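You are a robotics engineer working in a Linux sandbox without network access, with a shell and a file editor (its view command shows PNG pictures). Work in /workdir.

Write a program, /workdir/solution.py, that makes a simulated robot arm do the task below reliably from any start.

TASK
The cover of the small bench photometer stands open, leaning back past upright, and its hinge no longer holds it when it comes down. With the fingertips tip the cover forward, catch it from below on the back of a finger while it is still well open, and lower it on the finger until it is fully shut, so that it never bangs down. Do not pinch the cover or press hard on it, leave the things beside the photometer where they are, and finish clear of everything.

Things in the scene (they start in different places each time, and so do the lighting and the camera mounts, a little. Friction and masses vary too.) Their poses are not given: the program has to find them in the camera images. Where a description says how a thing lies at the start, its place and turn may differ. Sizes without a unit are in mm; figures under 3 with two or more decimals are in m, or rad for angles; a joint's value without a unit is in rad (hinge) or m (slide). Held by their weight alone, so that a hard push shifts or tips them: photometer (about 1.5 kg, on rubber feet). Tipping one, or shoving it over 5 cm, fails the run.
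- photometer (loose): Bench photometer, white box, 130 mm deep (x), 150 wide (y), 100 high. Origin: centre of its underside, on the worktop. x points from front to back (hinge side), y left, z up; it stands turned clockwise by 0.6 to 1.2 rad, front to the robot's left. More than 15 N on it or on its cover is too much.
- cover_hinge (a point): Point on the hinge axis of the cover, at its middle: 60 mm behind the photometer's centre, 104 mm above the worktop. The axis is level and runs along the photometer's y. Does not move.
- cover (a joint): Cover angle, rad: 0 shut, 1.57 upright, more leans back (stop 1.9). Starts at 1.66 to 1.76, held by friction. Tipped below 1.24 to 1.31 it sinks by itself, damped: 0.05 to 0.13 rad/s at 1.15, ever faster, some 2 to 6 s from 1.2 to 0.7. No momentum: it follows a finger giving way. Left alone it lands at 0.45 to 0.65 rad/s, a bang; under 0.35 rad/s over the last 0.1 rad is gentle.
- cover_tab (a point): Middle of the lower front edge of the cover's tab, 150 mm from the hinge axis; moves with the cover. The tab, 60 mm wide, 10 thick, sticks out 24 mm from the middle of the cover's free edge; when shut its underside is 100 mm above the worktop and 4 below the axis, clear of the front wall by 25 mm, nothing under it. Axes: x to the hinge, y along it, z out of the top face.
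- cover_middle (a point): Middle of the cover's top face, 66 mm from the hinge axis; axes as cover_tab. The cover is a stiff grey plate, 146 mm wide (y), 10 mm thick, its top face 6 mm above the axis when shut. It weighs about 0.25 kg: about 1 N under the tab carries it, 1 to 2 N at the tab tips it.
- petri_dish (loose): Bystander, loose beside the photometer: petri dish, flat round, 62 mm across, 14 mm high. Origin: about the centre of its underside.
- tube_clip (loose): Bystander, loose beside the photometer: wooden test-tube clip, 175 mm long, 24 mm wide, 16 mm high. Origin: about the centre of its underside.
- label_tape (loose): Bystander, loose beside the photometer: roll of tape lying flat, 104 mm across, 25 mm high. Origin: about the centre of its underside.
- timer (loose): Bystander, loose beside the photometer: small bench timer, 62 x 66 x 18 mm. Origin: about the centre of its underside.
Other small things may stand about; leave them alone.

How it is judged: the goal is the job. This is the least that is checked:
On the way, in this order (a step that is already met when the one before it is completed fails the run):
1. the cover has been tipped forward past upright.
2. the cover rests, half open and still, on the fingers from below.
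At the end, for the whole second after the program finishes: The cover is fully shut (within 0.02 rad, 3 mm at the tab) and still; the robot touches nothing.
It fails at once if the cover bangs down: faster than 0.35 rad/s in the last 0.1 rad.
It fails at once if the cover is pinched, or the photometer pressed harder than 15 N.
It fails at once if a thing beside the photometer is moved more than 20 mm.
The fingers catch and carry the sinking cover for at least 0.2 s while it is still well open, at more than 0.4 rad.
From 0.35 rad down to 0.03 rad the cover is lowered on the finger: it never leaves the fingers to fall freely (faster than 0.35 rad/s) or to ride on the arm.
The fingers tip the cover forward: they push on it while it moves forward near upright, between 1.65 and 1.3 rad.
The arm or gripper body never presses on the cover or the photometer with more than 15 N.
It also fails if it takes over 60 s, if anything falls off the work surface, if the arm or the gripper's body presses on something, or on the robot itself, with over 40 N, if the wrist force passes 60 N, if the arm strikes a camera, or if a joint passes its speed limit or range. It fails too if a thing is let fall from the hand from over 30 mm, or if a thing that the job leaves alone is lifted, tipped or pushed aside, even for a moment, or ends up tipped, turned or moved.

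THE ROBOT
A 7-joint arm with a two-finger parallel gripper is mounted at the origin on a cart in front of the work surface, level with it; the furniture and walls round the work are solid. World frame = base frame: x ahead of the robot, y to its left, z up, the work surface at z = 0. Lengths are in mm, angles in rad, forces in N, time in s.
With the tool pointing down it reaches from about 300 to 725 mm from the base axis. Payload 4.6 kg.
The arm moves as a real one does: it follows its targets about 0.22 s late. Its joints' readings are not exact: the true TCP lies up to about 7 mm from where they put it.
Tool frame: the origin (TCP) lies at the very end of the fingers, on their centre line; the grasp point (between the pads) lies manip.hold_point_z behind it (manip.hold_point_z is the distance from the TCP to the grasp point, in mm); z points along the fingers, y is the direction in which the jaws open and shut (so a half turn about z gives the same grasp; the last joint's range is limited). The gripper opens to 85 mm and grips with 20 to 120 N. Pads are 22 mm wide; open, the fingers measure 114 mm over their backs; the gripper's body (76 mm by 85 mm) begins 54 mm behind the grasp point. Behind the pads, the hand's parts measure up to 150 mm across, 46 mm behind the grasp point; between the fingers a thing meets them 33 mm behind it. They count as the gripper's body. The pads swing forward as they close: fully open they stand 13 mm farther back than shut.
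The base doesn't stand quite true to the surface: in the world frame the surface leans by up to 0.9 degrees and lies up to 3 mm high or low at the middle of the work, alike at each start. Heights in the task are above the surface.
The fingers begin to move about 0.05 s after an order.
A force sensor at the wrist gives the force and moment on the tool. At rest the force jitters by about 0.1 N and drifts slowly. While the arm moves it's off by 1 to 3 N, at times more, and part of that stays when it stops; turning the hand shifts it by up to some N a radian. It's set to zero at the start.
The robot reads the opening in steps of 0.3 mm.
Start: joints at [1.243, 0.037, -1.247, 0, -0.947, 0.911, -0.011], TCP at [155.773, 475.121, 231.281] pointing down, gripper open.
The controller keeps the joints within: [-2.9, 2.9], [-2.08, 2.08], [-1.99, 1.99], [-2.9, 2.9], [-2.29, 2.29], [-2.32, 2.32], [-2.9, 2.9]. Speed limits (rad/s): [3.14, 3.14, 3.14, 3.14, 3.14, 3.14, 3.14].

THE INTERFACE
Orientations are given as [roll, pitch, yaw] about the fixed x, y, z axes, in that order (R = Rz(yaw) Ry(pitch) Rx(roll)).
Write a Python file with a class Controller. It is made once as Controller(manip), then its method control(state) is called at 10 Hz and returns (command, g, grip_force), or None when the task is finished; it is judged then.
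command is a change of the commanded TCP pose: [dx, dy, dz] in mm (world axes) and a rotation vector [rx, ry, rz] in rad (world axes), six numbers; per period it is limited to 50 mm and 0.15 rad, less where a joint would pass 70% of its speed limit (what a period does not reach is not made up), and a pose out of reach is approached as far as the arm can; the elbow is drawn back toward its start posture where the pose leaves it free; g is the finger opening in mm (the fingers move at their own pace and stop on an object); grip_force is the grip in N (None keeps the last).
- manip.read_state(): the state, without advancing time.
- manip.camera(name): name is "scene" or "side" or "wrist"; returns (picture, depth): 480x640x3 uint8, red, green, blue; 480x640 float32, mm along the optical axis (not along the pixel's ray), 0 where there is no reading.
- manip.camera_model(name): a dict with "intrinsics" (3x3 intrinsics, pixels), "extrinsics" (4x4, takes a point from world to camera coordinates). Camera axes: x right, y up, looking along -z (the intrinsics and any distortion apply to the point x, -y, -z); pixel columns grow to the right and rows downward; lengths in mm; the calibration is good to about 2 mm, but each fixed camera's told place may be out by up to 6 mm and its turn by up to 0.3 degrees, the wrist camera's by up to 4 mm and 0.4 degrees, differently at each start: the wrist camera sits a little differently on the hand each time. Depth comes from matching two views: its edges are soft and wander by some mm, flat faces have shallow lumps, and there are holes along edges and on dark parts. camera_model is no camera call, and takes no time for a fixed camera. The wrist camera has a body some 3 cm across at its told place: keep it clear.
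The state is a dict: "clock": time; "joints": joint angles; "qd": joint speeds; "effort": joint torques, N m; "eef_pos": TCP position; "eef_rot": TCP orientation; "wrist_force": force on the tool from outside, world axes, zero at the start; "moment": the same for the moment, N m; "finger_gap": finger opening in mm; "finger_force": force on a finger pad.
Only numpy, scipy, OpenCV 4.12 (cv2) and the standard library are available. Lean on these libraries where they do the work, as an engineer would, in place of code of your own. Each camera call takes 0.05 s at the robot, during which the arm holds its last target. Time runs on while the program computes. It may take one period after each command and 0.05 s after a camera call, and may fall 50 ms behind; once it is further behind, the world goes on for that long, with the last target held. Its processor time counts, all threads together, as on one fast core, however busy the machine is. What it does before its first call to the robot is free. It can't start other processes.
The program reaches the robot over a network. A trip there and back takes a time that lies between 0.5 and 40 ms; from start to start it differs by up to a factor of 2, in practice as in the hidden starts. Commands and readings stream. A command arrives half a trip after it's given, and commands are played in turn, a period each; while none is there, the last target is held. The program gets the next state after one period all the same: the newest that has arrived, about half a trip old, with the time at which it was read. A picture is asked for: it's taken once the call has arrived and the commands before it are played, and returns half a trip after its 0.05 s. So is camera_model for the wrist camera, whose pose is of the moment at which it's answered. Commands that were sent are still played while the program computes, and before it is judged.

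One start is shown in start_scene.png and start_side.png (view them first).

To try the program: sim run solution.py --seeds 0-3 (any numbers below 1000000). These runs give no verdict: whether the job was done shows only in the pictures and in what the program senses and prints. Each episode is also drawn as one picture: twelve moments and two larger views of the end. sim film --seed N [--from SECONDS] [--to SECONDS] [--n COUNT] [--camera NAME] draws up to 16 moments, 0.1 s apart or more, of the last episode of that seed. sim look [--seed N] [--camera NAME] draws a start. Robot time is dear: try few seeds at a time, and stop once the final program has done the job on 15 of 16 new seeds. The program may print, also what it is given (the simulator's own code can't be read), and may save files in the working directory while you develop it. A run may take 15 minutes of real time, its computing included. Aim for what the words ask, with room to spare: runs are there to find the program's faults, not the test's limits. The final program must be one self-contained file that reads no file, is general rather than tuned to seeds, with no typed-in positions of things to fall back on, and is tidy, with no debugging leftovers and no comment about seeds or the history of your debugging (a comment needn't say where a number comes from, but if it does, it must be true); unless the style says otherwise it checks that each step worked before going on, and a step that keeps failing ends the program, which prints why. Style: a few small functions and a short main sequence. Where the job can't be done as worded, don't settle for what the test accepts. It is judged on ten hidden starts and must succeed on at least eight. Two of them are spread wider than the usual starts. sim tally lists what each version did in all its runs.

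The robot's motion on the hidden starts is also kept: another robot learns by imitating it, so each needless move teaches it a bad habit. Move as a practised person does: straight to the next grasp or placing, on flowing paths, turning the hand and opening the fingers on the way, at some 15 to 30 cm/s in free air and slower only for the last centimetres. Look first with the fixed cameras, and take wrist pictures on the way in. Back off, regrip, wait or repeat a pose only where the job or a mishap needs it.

View /workdir/start_scene.png

View /workdir/start_side.png

```bash
cd /workdir; ls -la; sim --help; nproc; python3 -c "import numpy, scipy, cv2; print(numpy.__version__, scipy.__version__, cv2.__version__)"; python3 -c "import matplotlib"
```

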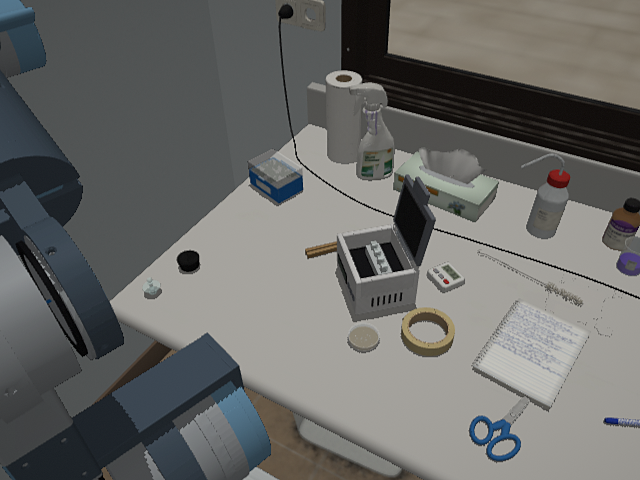

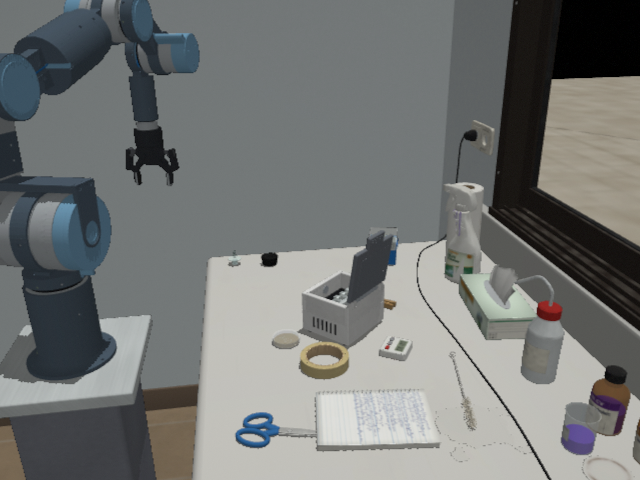

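```text
total 720
drwxr-xr-x  3 agent agent   4096 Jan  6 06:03 .
drwxr-xr-x 23 root  root    4096 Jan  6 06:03 ..
drwxr-xr-x  2 agent agent   4096 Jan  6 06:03 pics
-rw-r--r--  1 agent agent 372197 Jan  1  1970 start_scene.png
-rw-r--r--  1 agent agent 351707 Jan  1  1970 start_side.png
usage: sim [-h] {run,look,film,tally} ...

positional arguments:
  {run,look,film,tally}

options:
  -h, --help            show this help message and exit
4
2.3.5 1.16.1 4.12.0
Traceback (most recent call last):
  File "<string>", line 1, in <module>
    import matplotlib
ModuleNotFoundError: No module named 'matplotlib'
```

```bash
cd /workdir; sim run --help; sim look --help; sim film --help; ls pics
cat > cap.py <<'E'
import numpy as np, pickle, time, os
class Controller:
    def __init__(s, manip):
        s.m=manip
        d={}
        for n in ["scene","side","wrist"]:
            d[n]=(manip.camera(n), manip.camera_model(n))
        d['state']=manip.read_state()
        print(manip.hold_point_z, [a for a in dir(manip) if not a.startswith('_')])
        print(d['state'])
        for n in ["scene","side","wrist"]: print(n,d[n][1])
        os.makedirs('data',exist_ok=True)
        pickle.dump(d,open('data/cap%d.pkl'%len(os.listdir('data')),'wb'))
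    def control(s,state): return None
E
sim run cap.py --seeds 0
```

```text
usage: sim run [-h] [--seeds SEEDS] [--film] program

positional arguments:
  program

options:
  -h, --help     show this help message and exit
  --seeds SEEDS
  --film
usage: sim look [-h] [--seed SEED] [--camera CAMERA]

options:
  -h, --help       show this help message and exit
  --seed SEED
  --camera CAMERA
usage: sim film [-h] [--seed SEED] [--from START] [--to STOP] [--n N]
                [--camera CAMERA]

options:
  -h, --help       show this help message and exit
  --seed SEED
  --from START
  --to STOP
  --n N
  --camera CAMERA
seed 0: ran (1.57 s)
  peaks (forces smoothed over 0.04 s; joint_speed as a share of its limit): {'wrist_N': 0.04, 'joint_speed': 0.0}
  printed:
    18.700000000000003 ['Unreachable', 'camera', 'camera_model', 'hold_point_z', 'read_state']
    {'clock': 0.2583, 'joints': array([ 1.24269717e+00,  3.71873232e-02, -1.24693588e+00,  5.98512512e-05,
           -9.47112163e-01,  9.10690070e-01, -1.13054772e-02]), 'qd': array([-2.50445041e-04, -1.75628875e-05,  5.63895049e-04, -2.38727057e-06,
            1.71489601e-03,  9.18935248e-04,  5.84304836e-04]), 'effort': array([-4.58177296e-01, -5.11098061e+01,  5.27048370e+01, -2.50206200e+00,
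            7.09574371e+00,  8.22637693e-02,  1.18593937e-02]), 'eef_pos': array([155.72515569, 475.06251764, 231.15681239]), 'eef_rot': array([-3.14153150e+00,  3.32111334e-04,  1.25398570e+00]), 'wrist_force': array([-0.03972483,  0.17199694,  0.03604658]), 'moment': array([-0.00346979, -0.00567329, -0.00094353]), 'finger_force': 0.0, 'finger_gap': 85.43999999999998}
    scene {'intrinsics': array([[588.27109214,   0.        , 320.62494595],
           [  0.        , 588.27109214, 239.86966882],
           [  0.        ,   0.        ,   1.        ]]), 'extrinsics': array([[ 4.98464264e-01, -8.66134471e-01, -3.66668229e-02,
            -1.68996938e+02],
           [ 5.89748805e-01,  3.07795282e-01,  7.46631376e-01,
            -4.66879759e+02],
           [-6.35397296e-01, -3.93793274e-01,  6.64226718e-01,
            -8.50271266e+02],
           [ 0.00000000e+00,  0.00000000e+00,  0.00000000e+00,
             1.00000000e+00]])}
    side {'intrinsics': array([[575.86300105,   0.        , 317.11862381],
           [  0.        , 575.86300105, 241.76864212],
           [  0.        ,   0.        ,   1.        ]]), 'extrinsics': array([[ 9.91569397e-01, -1.26005687e-01, -3.02108967e-02,
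            -5.16298910e+02],
           [ 7.36751688e-02,  3.56456413e-01,  9.31402596e-01,
            -2.35807403e+02],
           [-1.06593156e-01, -9.25776103e-01,  3.62734761e-01,
            -1.27402011e+03],
           [ 0.00000000e+00,  0.00000000e+00,  0.00000000e+00,
             1.00000000e+00]])}
    wrist {'intrinsics': array([[378.6898517 ,   0.        , 316.56052444],
           [  0.        , 378.6898517 , 237.05671322],
           [  0.        ,   0.        ,   1.        ]]), 'extrinsics': array([[ 9.49985958e-01, -3.12292618e-01, -2.86664863e-05,
             1.94647934e+01],
           [ 2.96819715e-01,  9.02946318e-01, -3.10782888e-01,
            -4.33898848e+02],
           [ 9.70810860e-02,  2.95230870e-01,  9.50480929e-01,
            -5.35813957e+02],
           [ 0.00000000e+00,  0.00000000e+00,  0.00000000e+00,
             1.00000000e+00]])}
1 run
```

```bash
cd /workdir; sed -i '/print/d' cap.py; sim run cap.py --seeds 1-11 | grep -c ran; ls data pics; cat > v.py <<'E'
import pickle,numpy as np,cv2
ims=[]
for i in range(12):
    d=pickle.load(open(f'data/cap{i}.pkl','rb'))
    ims.append(np.hstack([d['scene'][0][0][130:380,260:520],d['side'][0][0][170:420,230:490]]))
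    if i==0:
        for n in ['scene','side','wrist']:
            E=np.linalg.inv(d[n][1]['extrinsics']);print(n,E)
        dd=[cv2.applyColorMap(np.clip((d[n][0][1]-lo)/(hi-lo)*255,0,255).astype('u1'),cv2.COLORMAP_TURBO) for n,lo,hi in [('scene',800,1500),('side',800,1500),('wrist',0,1200)]]
        cv2.imwrite('d.png',np.vstack([np.hstack(dd[:2]),np.hstack([dd[2],d['wrist'][0][0][...,::-1]])]))
cv2.imwrite('a.png',np.vstack([np.hstack(ims[i:i+3]) for i in range(0,12,3)])[...,::-1])
E
python3 v.py
```

View /workdir/a.png

View /workdir/d.png

```text
11
data:
cap0.pkl
cap1.pkl
cap10.pkl
cap11.pkl
cap2.pkl
cap3.pkl
cap4.pkl
cap5.pkl
cap6.pkl
cap7.pkl
cap8.pkl
cap9.pkl

pics:
scene [[ 4.98464264e-01  5.89748805e-01 -6.35397296e-01 -1.80679349e+02]
 [-8.66134471e-01  3.07795282e-01 -3.93793274e-01 -3.37501792e+02]
 [-3.66668229e-02  7.46631376e-01  6.64226718e-01  9.07163389e+02]
 [ 0.00000000e+00  0.00000000e+00  0.00000000e+00  1.00000000e+00]]
side [[ 9.91569397e-01  7.36751688e-02 -1.06593156e-01  3.93517526e+02]
 [-1.26005687e-01  3.56456413e-01 -9.25776103e-01 -1.16045891e+03]
 [-3.02108967e-02  9.31402596e-01  3.62734761e-01  6.66165153e+02]
 [ 0.00000000e+00  0.00000000e+00  0.00000000e+00  1.00000000e+00]]
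wrist [[ 9.49985958e-01  2.96819715e-01  9.70810860e-02  1.62315853e+02]
 [-3.12292618e-01  9.02946318e-01  2.95230870e-01  5.56054899e+02]
 [-2.86664863e-05 -3.10782888e-01  9.50480929e-01  3.74433169e+02]
 [ 0.00000000e+00  0.00000000e+00  0.00000000e+00  1.00000000e+00]]
```

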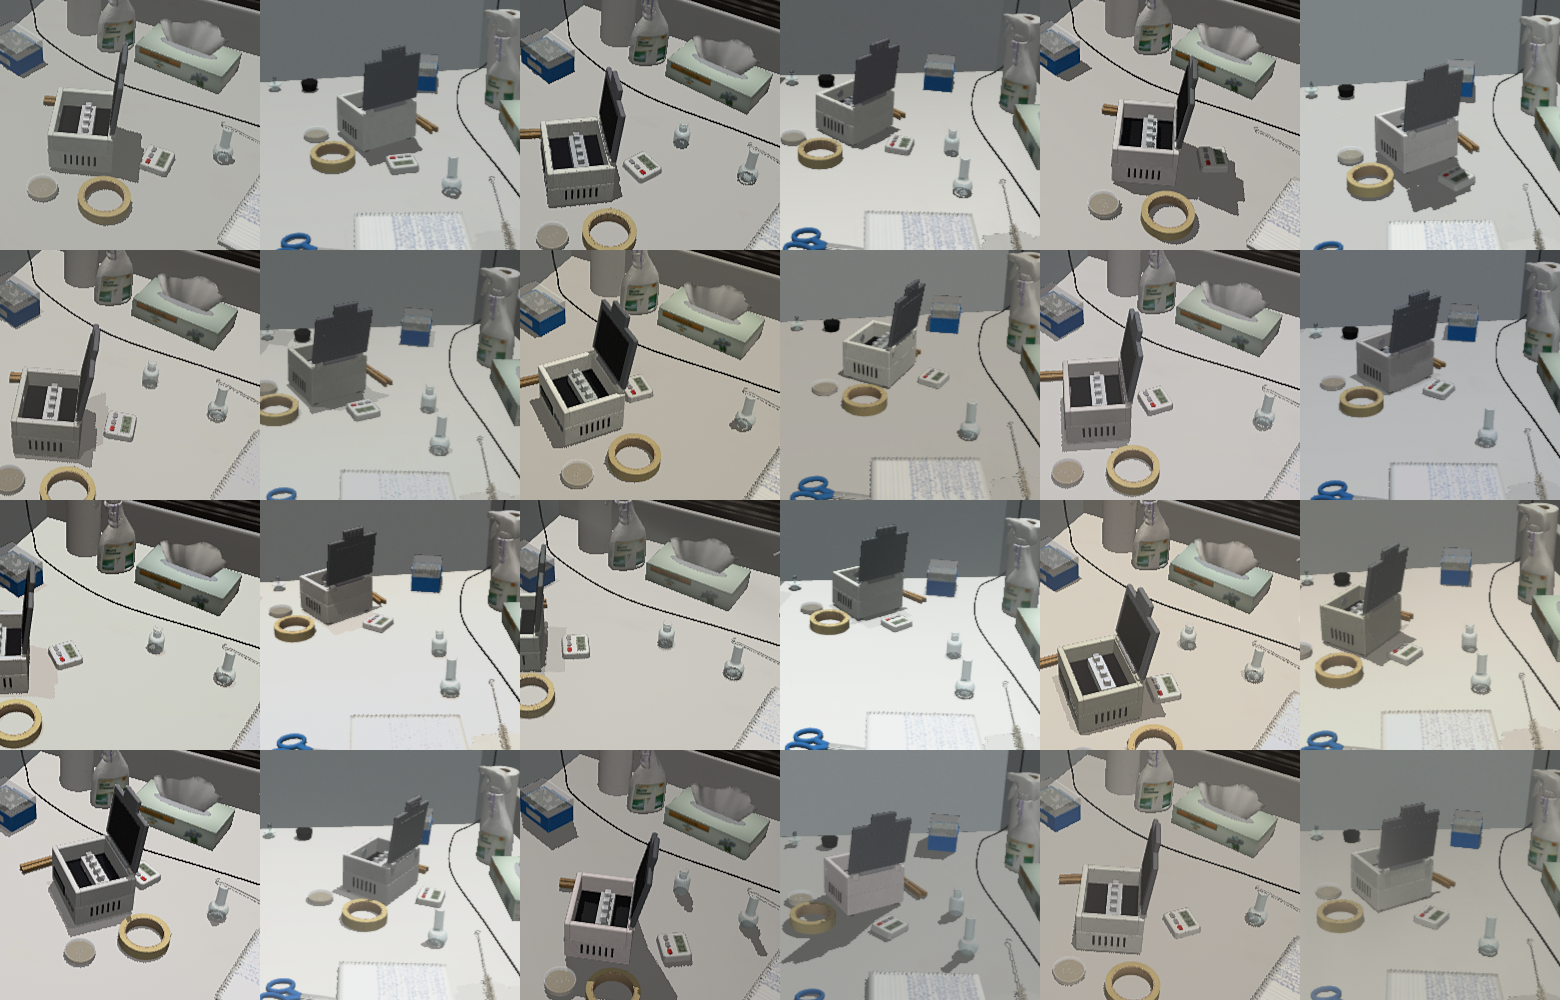

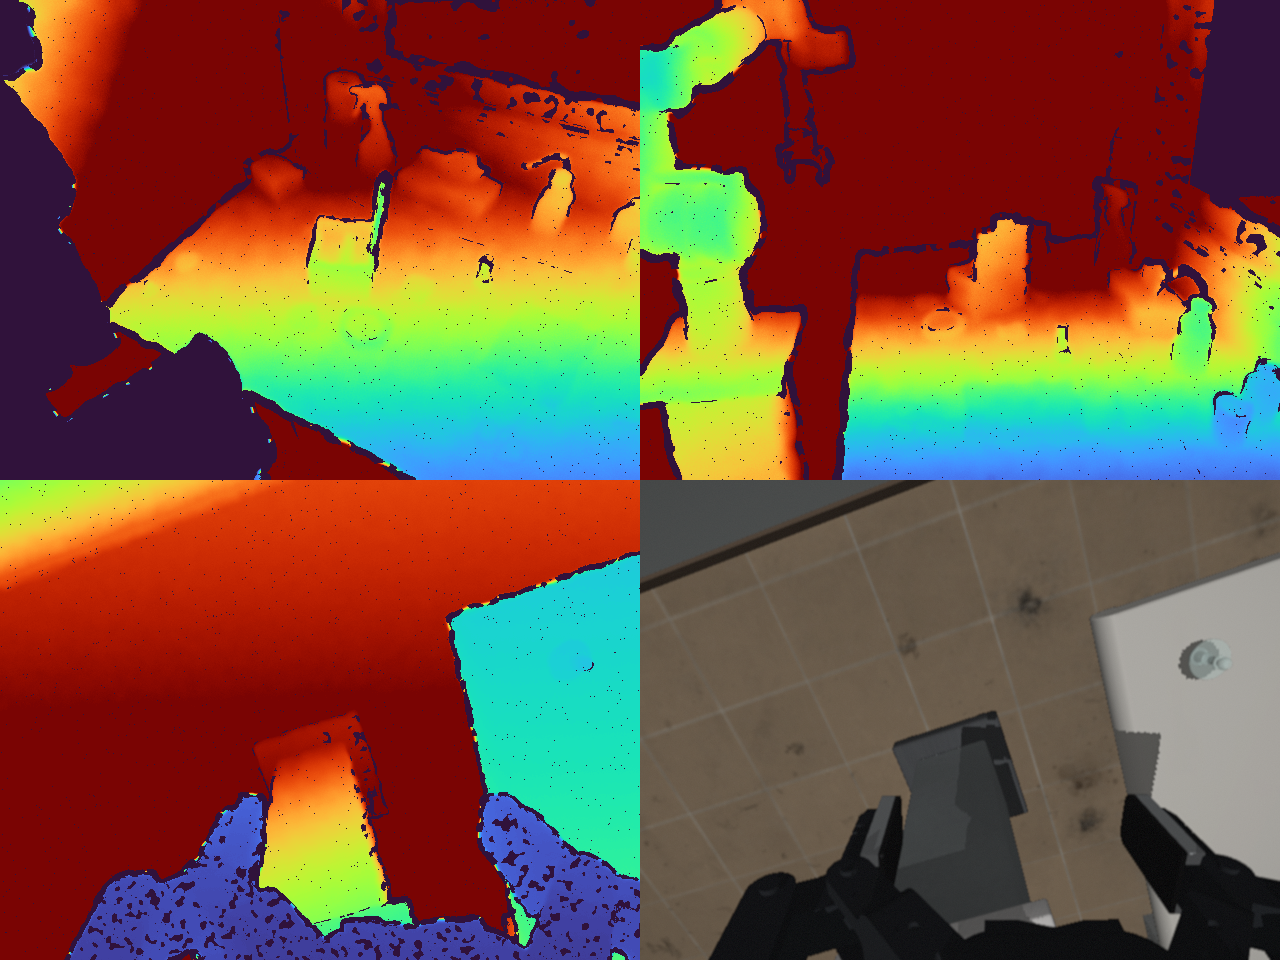

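```bash
cd /workdir; cat > per.py <<'E'
import numpy as np, cv2, pickle, time
from scipy import ndimage
from scipy.optimize import least_squares
from scipy.spatial.transform import Rotation as Rot
def cloud(depth, model, step=1):
    K=model['intrinsics']; v,u=np.mgrid[0:480:step,0:640:step]; d=depth[::step,::step]; ok=d>0
    u,v,d=u[ok],v[ok],d[ok]
    p=np.c_[(u-K[0,2])/K[0,0]*d,-(v-K[1,2])/K[1,1]*d,-d]
    T=np.linalg.inv(model['extrinsics']); return p@T[:3,:3].T+T[:3,3], u, v
def plot(P,C,lim,s=3):
    out=[]
    for a,b in [(0,2),(1,2),(0,1)]:
        W=int((lim[a][1]-lim[a][0])*s);H=int(330*s)
        im=np.full((H,W,3),255,'u1')
        for g in range(-300,300,20):
            cv2.line(im,(int((g-lim[a][0])*s),0),(int((g-lim[a][0])*s),H),(225,)*3 if g%100 else (150,)*3)
            cv2.line(im,(0,H-int((g-lim[b][0])*s)),(W,H-int((g-lim[b][0])*s)),(225,)*3 if g%100 else (150,)*3)
        for p,c in zip(P,C):
            m=np.all([(p[:,k]>lim[k][0])&(p[:,k]<lim[k][1]) for k in range(3)],0)
            if b==1: m&=p[:,2]>30
            if a==0 and b==2: m&=abs(p[:,1])<28
            q=p[m]
            for x,y in zip(((q[:,a]-lim[a][0])*s).astype(int),H-((q[:,b]-lim[b][0])*s).astype(int)): cv2.circle(im,(x,y),1 if len(q)<5000 else 0,c,-1)
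        out.append(im)
    return np.hstack(out)
if __name__=='__main__':
  ims=[]
  for i in [4,8]:
    d=pickle.load(open(f'data/cap{i}.pkl','rb'))
    P=[cloud(d[n][0][1],d[n][1])[0] for n in ['scene','side']]
    p=P[1]; m=(p[:,2]>130)&(p[:,2]<220)&(p[:,0]>350)&(p[:,0]<720)&(abs(p[:,1]-100)<250)
    q=p[m]; c=np.median(q,0); q=q[np.linalg.norm(q-c,axis=1)<90]; c=q.mean(0); e=np.linalg.svd(q[:,:2]-c[:2],full_matrices=False)[2][1]; e*=np.sign(e[0]-e[1])
    yaw=np.arctan2(e[1],e[0]); o=np.r_[c[:2]-e*75,0]; print(o,yaw)
    R=Rot.from_euler('z',yaw).as_matrix()
    ims.append(plot([(p-o)@R for p in P],[(255,0,0),(0,0,255)],[(-120,130),(-120,120),(-20,280)],2))
  cv2.imwrite('a.png',np.vstack(ims))
E
python3 per.py; python3 -c "
import pickle,cv2,numpy as np
o=[]
for i in [4,8]:
  d=pickle.load(open(f'data/cap{i}.pkl','rb'))
  o.append(np.hstack([cv2.resize(d['scene'][0][0][170:340,260:430],None,fx=4,fy=4,interpolation=cv2.INTER_CUBIC),cv2.resize(d['side'][0][0][180:350,240:410],None,fx=4,fy=4,interpolation=cv2.INTER_CUBIC)]))
cv2.imwrite('d.png',np.vstack(o)[...,::-1])"
```

View /workdir/a.png

View /workdir/d.png

```text
[569.59775639 122.81906634   0.        ] -0.7080877559566582
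[490.44647017  59.15080842   0.        ] -0.7317283495786122
```

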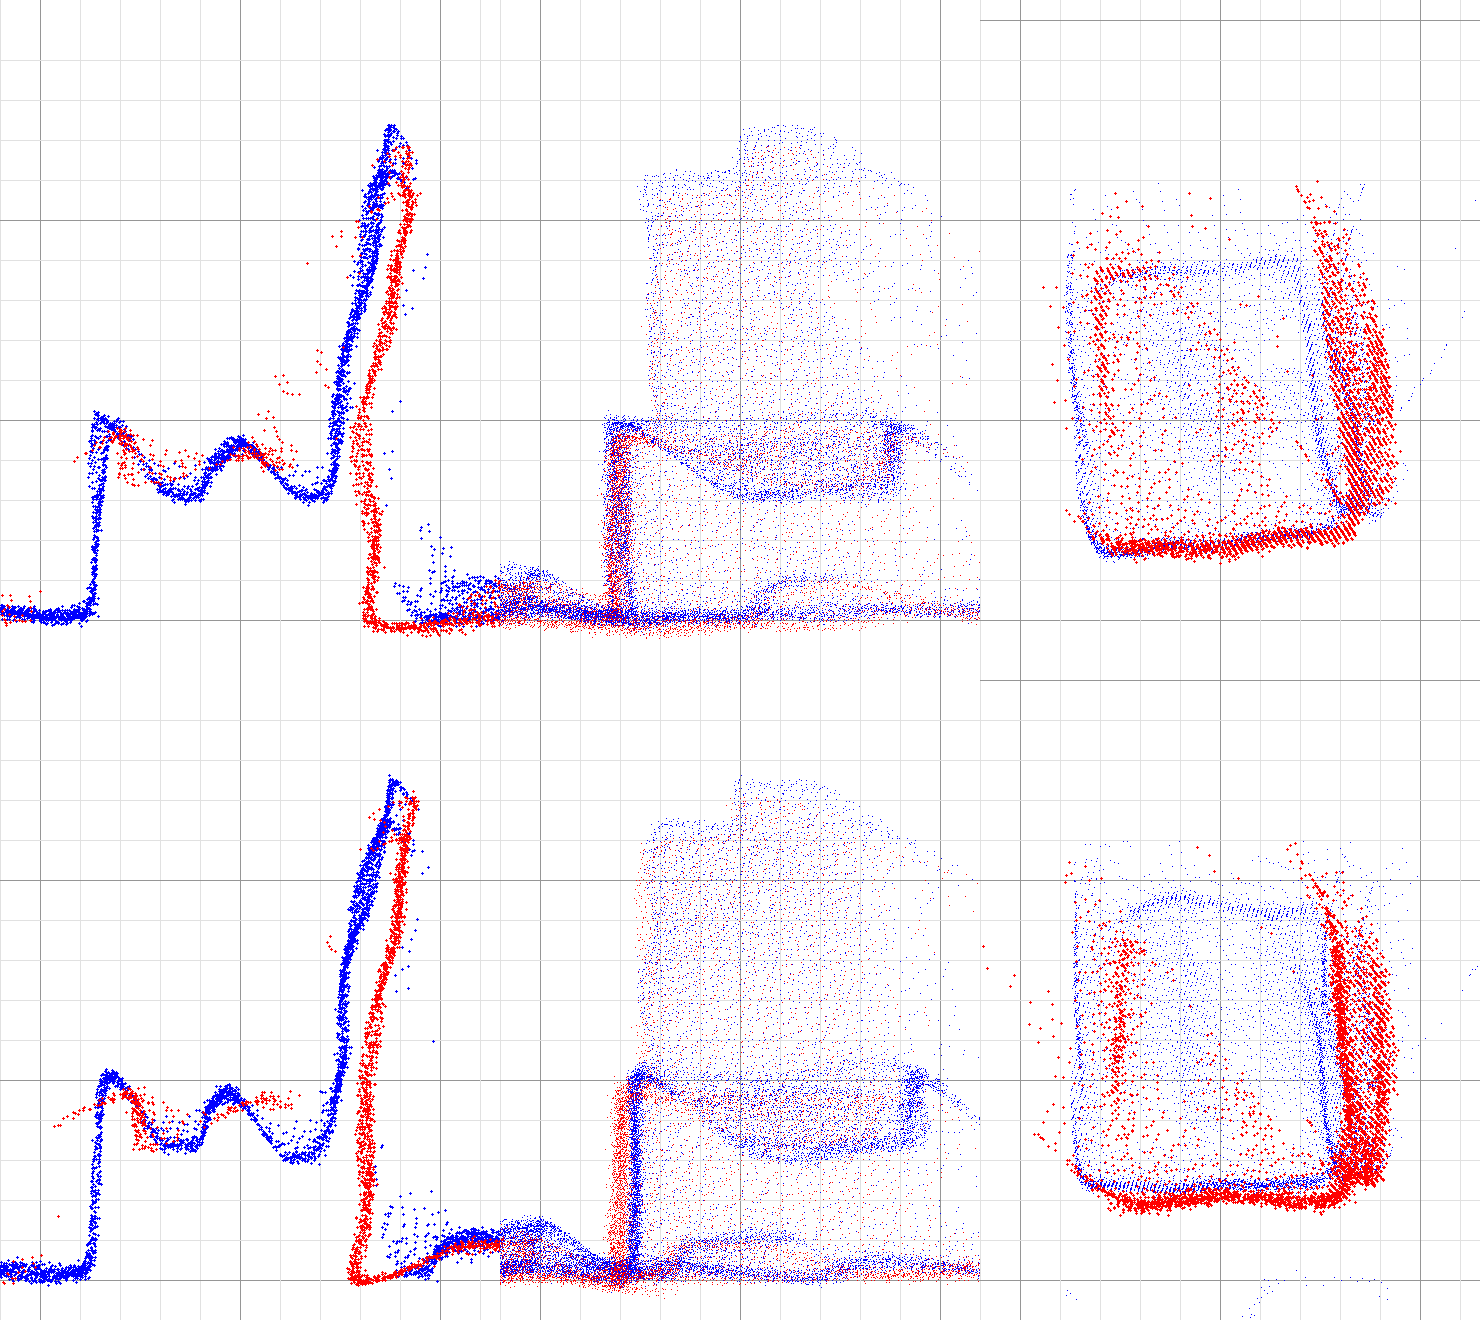

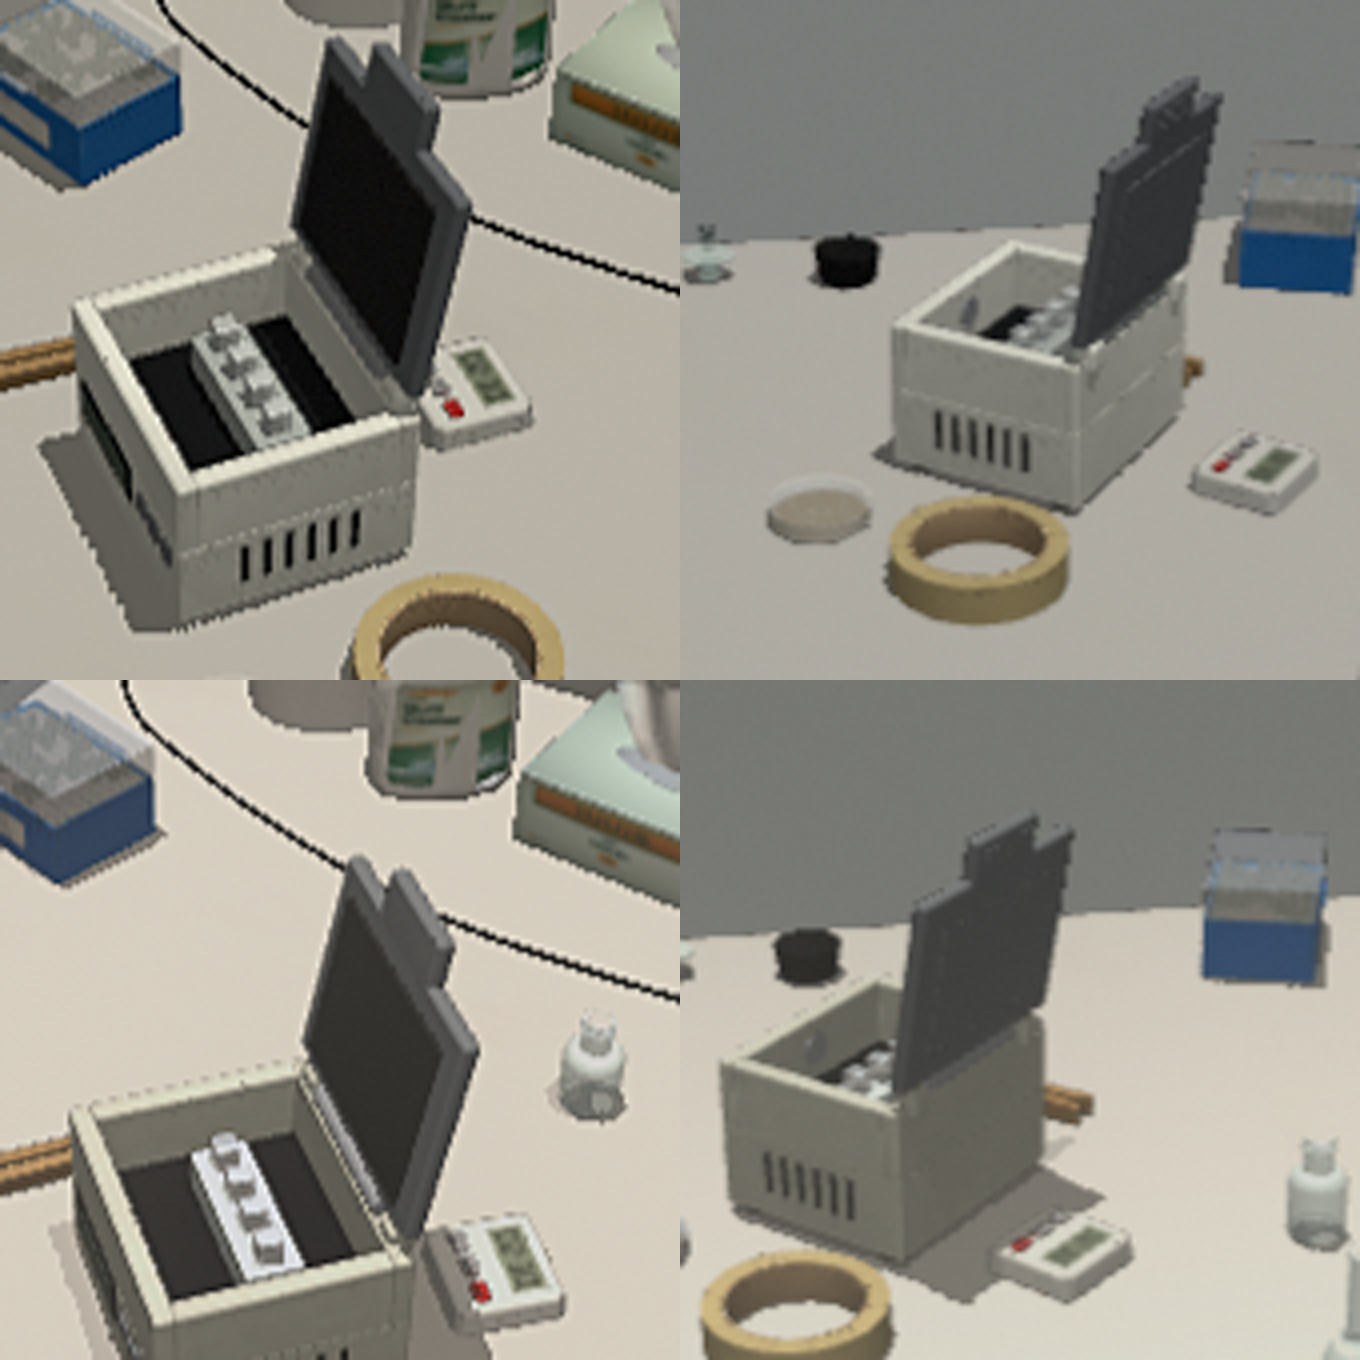

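```bash
cd /workdir; cat > vis.py <<'E'
import numpy as np
from scipy import ndimage
from scipy.interpolate import CubicSpline
from scipy.spatial.transform import Rotation as Rot

HINGE = np.array([60.0, 0.0, 104.0])
# centre, half sizes, outward normal
BODY_FACES = np.array([
    [[-65, 0, 50], [0, 75, 50], [-1, 0, 0]],
    [[65, 0, 50], [0, 75, 50], [1, 0, 0]],
    [[0, -75, 50], [65, 0, 50], [0, -1, 0]],
    [[0, 75, 50], [65, 0, 50], [0, 1, 0]],
    [[-56, 0, 80], [0, 66, 20], [1, 0, 0]],
    [[56, 0, 80], [0, 66, 20], [-1, 0, 0]],
    [[0, -66, 80], [56, 0, 20], [0, 1, 0]],
    [[0, 66, 80], [56, 0, 20], [0, -1, 0]],
    [[-60.5, 0, 100], [4.5, 75, 0], [0, 0, 1]],
    [[0, -70.5, 100], [65, 4.5, 0], [0, 0, 1]],
    [[0, 70.5, 100], [65, 4.5, 0], [0, 0, 1]],
    [[0, 0, 0], [200, 200, 0], [0, 0, 1]]], float)
COVER_FACES = np.array([
    [[-66, 0, 6], [60, 73, 0], [0, 0, 1]],
    [[-66, 0, -4], [60, 73, 0], [0, 0, -1]],
    [[-138, 0, 6], [12, 30, 0], [0, 0, 1]],
    [[-138, 0, -4], [12, 30, 0], [0, 0, -1]],
    [[-150, 0, 1], [0, 30, 5], [-1, 0, 0]],
    [[-126, -51.5, 1], [0, 21.5, 5], [-1, 0, 0]],
    [[-126, 51.5, 1], [0, 21.5, 5], [-1, 0, 0]]], float)

def cloud(depth, K, T, step):
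    v, u = np.mgrid[0:480:step, 0:640:step]
    d = depth[::step, ::step]
    p = np.dstack([(u - K[0, 2]) / K[0, 0] * d, (K[1, 2] - v) / K[1, 1] * d, -d])[d > 0]
    return p @ T[:3, :3].T + T[:3, 3], T[:3, 3]

def match(p, eye, faces):
    c, h, n = faces[np.sum((eye - faces[:, 0]) * faces[:, 2], 1) > 0].transpose(1, 0, 2)
    d2 = sum(np.maximum(np.abs(p[:, k, None] - c[:, k]) - h[:, k], 0) ** 2 for k in range(3))
    i = d2.argmin(1)
    return np.sqrt(d2.min(1)), np.sum((p - c[i]) * n[i], 1), n[i]

def residuals(view, o, R, ang):
    p, eye = (view[0] - o) @ R, (view[1] - o) @ R
    C = Rot.from_euler('y', ang).as_matrix()
    db, rb, nb = match(p, eye, BODY_FACES)
    dc, rc, nc = match((p - HINGE) @ C, (eye - HINGE) @ C, COVER_FACES)
    on = dc < db
    n = np.where(on[:, None], nc @ C.T, nb)
    J = np.c_[n, np.cross(p, n), on * np.cross(p - HINGE, n)[:, 1]]
    return np.minimum(db, dc), np.where(on, rc, rb), J, on

def crop(view, o, R, count):
    p = (view[0] - o) @ R
    near = (np.abs(p[:, 0]) < 140) & (np.abs(p[:, 1]) < 130) & (np.abs(p[:, 2] - 125) < 145)
    q = view[0][near]
    return q[::len(q) // count + 1], view[1]

def fit(views, o, R, ang, scales):
    views = [crop(v, o, R, 2000) for v in views]
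    damp = np.diag([1, 1, 1, 1e4, 1e4, 1e4, 1e4])
    for s in scales:
        d, r, J, on = (np.concatenate(x) for x in zip(*(residuals(v, o, R, ang) for v in views)))
        w = np.clip(1 - (d / s) ** 2, 0, 1) ** 2
        x = np.linalg.solve((J.T * w) @ J + damp, (J.T * w) @ r)
        o, R, ang = o + R @ x[:3], R @ Rot.from_rotvec(x[3:6]).as_matrix(), ang + x[6]
    high = (np.concatenate([v[0] for v in views]) - o) @ R[:, 2] > 30
    return o, R, ang, (np.mean(d[high] < 6) if high.any() else 0, int(np.sum((d < 6) & high & ~on)), int(np.sum((d < 6) & on)))

def candidates(views):
    p = np.vstack([v[0] for v in views])
    reach = np.hypot(p[:, 0], p[:, 1])
    p = p[(p[:, 2] > 130) & (p[:, 2] < 215) & (reach > 300) & (reach < 900) & (p[:, 0] > 200)]
    cell = ((p[:, :2] + 900) // 10).astype(int)
    count = np.zeros((181, 181)); np.add.at(count, tuple(cell.T), 1)
    labels, n = ndimage.label(count >= 3, np.ones((3, 3)))
    for k in range(1, n + 1):
        q = p[labels[tuple(cell.T)] == k, :2]
        if len(q) < 100: continue
        var, axes = np.linalg.eigh(np.cov(q.T))
        back = axes[:, 0] * np.sign(axes[0, 0] - axes[1, 0])
        if 25 < var[1] ** .5 < 65 and var[0] ** .5 < 16:
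            yield np.r_[q.mean(0) - 70 * back, 0], Rot.from_euler('z', np.arctan2(back[1], back[0])).as_matrix(), var**.5
E
cat > t1.py <<'E'
from vis import *
import pickle,time
np.set_printoptions(precision=3,suppress=True,linewidth=200)
for i in range(12):
    d=pickle.load(open(f'data/cap{i}.pkl','rb'))
    t=time.time()
    V=[cloud(d[n][0][1],d[n][1]['intrinsics'],np.linalg.inv(d[n][1]['extrinsics']),2) for n in ['scene','side']]
    for o,R,sd in candidates(V):
        o,R,a,q=fit(V,o,R,1.71,[30,30,20,20,12,12,8,8,8,8])
        print(i,sd,o,Rot.from_matrix(R).as_euler('xyz'),round(a,3),q,round(time.time()-t,2))
        for v in V:
            o2,R2,a2,q=fit([v],o,R,a,[12]*4+[8]*6); print('     ',(o2-o)@R,Rot.from_matrix(R2).as_euler('xyz'),round(a2,3),q)
E
OMP_NUM_THREADS=1 python3 t1.py
```

```text
0 [ 6.024 35.071] [259.805 911.032   0.437] [-0.008  0.012 -1.534] 1.605 (np.float64(0.34099264705882354), 128, 243) 0.06
      [0. 0. 0.] [-0.008  0.012 -1.534] 1.605 (0, 0, 0)
      [-0.09  -0.216 -0.024] [-0.006  0.009 -1.534] 1.612 (np.float64(0.3416206261510129), 130, 241)
0 [ 5.105 37.374] [601.979  99.592   8.226] [-0.006  0.028 -1.185] 1.665 (np.float64(0.6570175438596492), 475, 274) 0.12
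      [ 3.428 -0.739  0.339] [-0.005  0.024 -1.165] 1.674 (np.float64(0.547576301615799), 260, 45)
      [-0.085  1.713 -7.537] [-0.039  0.028 -1.194] 1.649 (np.float64(0.8216039279869067), 245, 257)
1 [ 6.108 37.519] [290.409 903.223  -8.684] [-0.042 -0.086 -1.597] 1.708 (np.float64(0.37718491260349585), 146, 264) 0.04
      [0. 0. 0.] [-0.042 -0.086 -1.597] 1.708 (0, 0, 0)
      [-0.391  2.757 -2.152] [-0.078 -0.085 -1.602] 1.695 (np.float64(0.3408304498269896), 147, 247)
1 [ 7.605 38.147] [521.483 130.732   3.185] [-0.012  0.011 -0.855] 1.673 (np.float64(0.7179637214745466), 754, 473) 0.11
      [-1.559 -1.774  1.571] [-0.001  0.003 -0.857] 1.676 (np.float64(0.5950653120464441), 305, 105)
      [ 1.253  4.085 -8.718] [ 0.002 -0.008 -0.861] 1.698 (np.float64(0.8448753462603878), 521, 394)
2 [ 5.359 35.946] [278.447 898.641  -3.256] [ 0.014 -0.082 -1.553] 1.695 (np.float64(0.40613382899628253), 145, 292) 0.04
      [0. 0. 0.] [ 0.014 -0.082 -1.553] 1.695 (0, 0, 0)
      [0.857 4.136 0.631] [ 0.019 -0.091 -1.552] 1.705 (np.float64(0.3853702051739518), 145, 287)
2 [ 7.932 39.416] [608.434  31.741   2.862] [ 0.019 -0.    -1.159] 1.717 (np.float64(0.7115085536547434), 559, 356) 0.11
      [-5.649 -1.035 -1.645] [ 0.014  0.013 -1.155] 1.687 (np.float64(0.6233766233766234), 298, 86)
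      [0.    1.85  4.175] [-0.005  0.006 -1.152] 1.718 (np.float64(0.8386123680241327), 273, 283)
3 [ 6.331 41.386] [253.716 891.643  -1.635] [-0.011 -0.025 -1.528] 1.641 (np.float64(0.3626760563380282), 162, 250) 0.05
      [0. 0. 0.] [-0.011 -0.025 -1.528] 1.641 (0, 0, 0)
      [-0.425 -4.064  0.913] [-0.034 -0.022 -1.531] 1.642 (np.float64(0.3748870822041554), 162, 253)
3 [ 9.881 37.925] [508.697 103.898   0.08 ] [-0.008  0.012 -1.16 ] 1.729 (np.float64(0.644602048857368), 551, 267) 0.11
      [-8.968  0.447 -0.625] [-0.007  0.014 -1.164] 1.701 (np.float64(0.6101694915254238), 336, 60)
      [ 0.154 -4.426  7.431] [-0.003  0.018 -1.151] 1.73 (np.float64(0.8070469798657718), 233, 248)
4 [ 5.399 34.212] [291.954 903.786  -0.405] [ 0.01   0.012 -1.608] 1.597 (np.float64(0.36987607244995235), 116, 272) 0.04
      [0. 0. 0.] [ 0.01   0.012 -1.608] 1.597 (0, 0, 0)
      [ 1.097  8.387 -0.291] [ 0.058 -0.004 -1.602] 1.615 (np.float64(0.3553345388788427), 117, 276)
4 [ 8.829 35.709] [573.77  137.303   2.831] [ 0.003  0.015 -0.623] 1.721 (np.float64(0.7208380520951302), 862, 411) 0.13
      [-2.405  0.406  0.889] [ 0.002  0.012 -0.606] 1.74 (np.float64(0.7021028037383178), 386, 215)
      [ 3.028  0.133 -1.524] [ 0.014  0.016 -0.661] 1.714 (np.float64(0.7688984881209503), 487, 225)
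5 [ 4.736 29.344] [268.757 913.853   0.494] [ 0.011  0.038 -1.569] 1.508 (np.float64(0.3510941960038059), 128, 241) 0.06
      [0. 0. 0.] [ 0.011  0.038 -1.569] 1.508 (0, 0, 0)
      [-0.838  0.48  -0.312] [ 0.004  0.059 -1.566] 1.475 (np.float64(0.352326685660019), 134, 237)
5 [ 6.533 36.938] [565.957 150.647   5.643] [ 0.005  0.023 -0.984] 1.7 (np.float64(0.7069876688197299), 716, 488) 0.14
      [-1.82 -0.91  0.03] [-0.006  0.019 -0.983] 1.743 (np.float64(0.6351550960118169), 310, 120)
      [-0.578  1.626  0.093] [ 0.03   0.034 -0.979] 1.668 (np.float64(0.7827352085354026), 420, 387)
6 [ 5.917 31.188] [274.853 921.135   0.668] [-0.039  0.075 -1.571] 1.523 (np.float64(0.34661723818350326), 151, 223) 0.05
      [0. 0. 0.] [-0.039  0.075 -1.571] 1.523 (0, 0, 0)
      [-0.085  5.351 -1.142] [-0.055  0.08  -1.567] 1.511 (np.float64(0.33480956598759964), 149, 229)
6 [ 5.518 36.958] [516.93  263.923   4.903] [-0.013  0.005 -1.059] 1.716 (np.float64(0.7014547754585705), 709, 400) 0.13
      [ 5.927  0.944 -1.04 ] [-0.014  0.011 -1.029] 1.7 (np.float64(0.5856164383561644), 295, 47)
      [-0.47  -0.608  3.562] [-0.003  0.007 -1.077] 1.72 (np.float64(0.8163265306122449), 426, 374)
7 [ 6.734 34.539] [279.947 905.733  -4.555] [ 0.022 -0.046 -1.549] 1.663 (np.float64(0.37662337662337664), 150, 256) 0.05
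      [0. 0. 0.] [ 0.022 -0.046 -1.549] 1.663 (0, 0, 0)
      [-0.679  9.707 -3.359] [ 0.026 -0.04  -1.553] 1.653 (np.float64(0.3658751099384345), 150, 266)
7 [ 4.579 36.433] [558.523 285.332   4.616] [-0.005  0.021 -1.06 ] 1.63 (np.float64(0.7587687902648532), 667, 393) 0.12
      [ 3.722 -1.12  -0.288] [-0.005  0.015 -1.062] 1.584 (np.float64(0.6150870406189555), 297, 21)
      [-1.402  1.858  1.871] [ 0.004  0.037 -1.066] 1.613 (np.float64(0.8517673888255416), 380, 367)
8 [ 5.505 38.1  ] [270.001 886.572  -7.808] [ 0.014 -0.09  -1.56 ] 1.683 (np.float64(0.3485663082437276), 126, 263) 0.05
      [0. 0. 0.] [ 0.014 -0.09  -1.56 ] 1.683 (0, 0, 0)
      [ 2.37   1.146 -2.059] [ 0.019 -0.115 -1.561] 1.711 (np.float64(0.34513274336283184), 125, 265)
8 [ 9.537 36.809] [498.963  77.285   5.064] [-0.005  0.012 -0.696] 1.735 (np.float64(0.6720751494449189), 485, 302) 0.12
      [-2.214  3.15   0.816] [-0.003  0.003 -0.717] 1.756 (np.float64(0.6684045881126173), 412, 229)
      [ 3.017 -3.617 -3.164] [ 0.007 -0.014 -0.693] 1.768 (np.float64(0.7968460111317254), 515, 344)
9 [ 5.491 38.835] [292.089 906.971  -0.259] [-0.021  0.024 -1.575] 1.583 (np.float64(0.3597122302158273), 148, 252) 0.07
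      [0. 0. 0.] [-0.021  0.024 -1.575] 1.583 (0, 0, 0)
      [-1.035  7.345  0.63 ] [-0.026  0.049 -1.571] 1.536 (np.float64(0.343986543313709), 146, 263)
9 [ 6.49  36.258] [634.986  90.353   2.704] [-0.009  0.023 -0.758] 1.683 (np.float64(0.7115825688073395), 830, 411) 0.14
      [2.751 3.504 1.795] [ 0.013  0.007 -0.726] 1.706 (np.float64(0.7230971128608924), 361, 190)
      [-0.925 -2.218 -0.336] [-0.022  0.023 -0.765] 1.678 (np.float64(0.7604060913705584), 501, 248)
10 [ 5.911 35.698] [279.222 914.013  -0.04 ] [-0.023  0.061 -1.545] 1.572 (np.float64(0.4081818181818182), 145, 304) 0.05
      [0. 0. 0.] [-0.023  0.061 -1.545] 1.572 (0, 0, 0)
      [ 0.154  0.944 -0.543] [-0.033  0.061 -1.544] 1.57 (np.float64(0.39545056867891515), 141, 311)
10 [ 6.56  41.296] [524.712  77.972  -3.467] [-0.009  0.015 -1.164] 1.749 (np.float64(0.7243539545810493), 538, 387) 0.13
      [ 3.784 -0.709 -0.922] [-0.011  0.012 -1.184] 1.728 (np.float64(0.5980066445182725), 285, 75)
      [-1.274  1.404 12.022] [-0.015  0.035 -1.166] 1.741 (np.float64(0.8700475435816165), 261, 288)
11 [ 5.726 46.116] [305.65  905.478   6.774] [-0.003  0.091 -1.618] 1.494 (np.float64(0.375), 143, 286) 0.04
      [0. 0. 0.] [-0.003  0.091 -1.618] 1.494 (0, 0, 0)
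      [-1.421  8.364  1.184] [-0.002  0.1   -1.626] 1.493 (np.float64(0.34318555008210183), 144, 274)
11 [ 7.097 38.839] [545.317  84.513   8.117] [-0.009  0.013 -1.09 ] 1.701 (np.float64(0.691553544494721), 565, 352) 0.11
      [-3.403  1.235 -0.606] [-0.009  0.015 -1.092] 1.713 (np.float64(0.5706214689265536), 310, 94)
      [-1.939 -4.202  4.415] [-0.012  0.042 -1.091] 1.678 (np.float64(0.843042071197411), 270, 251)
```

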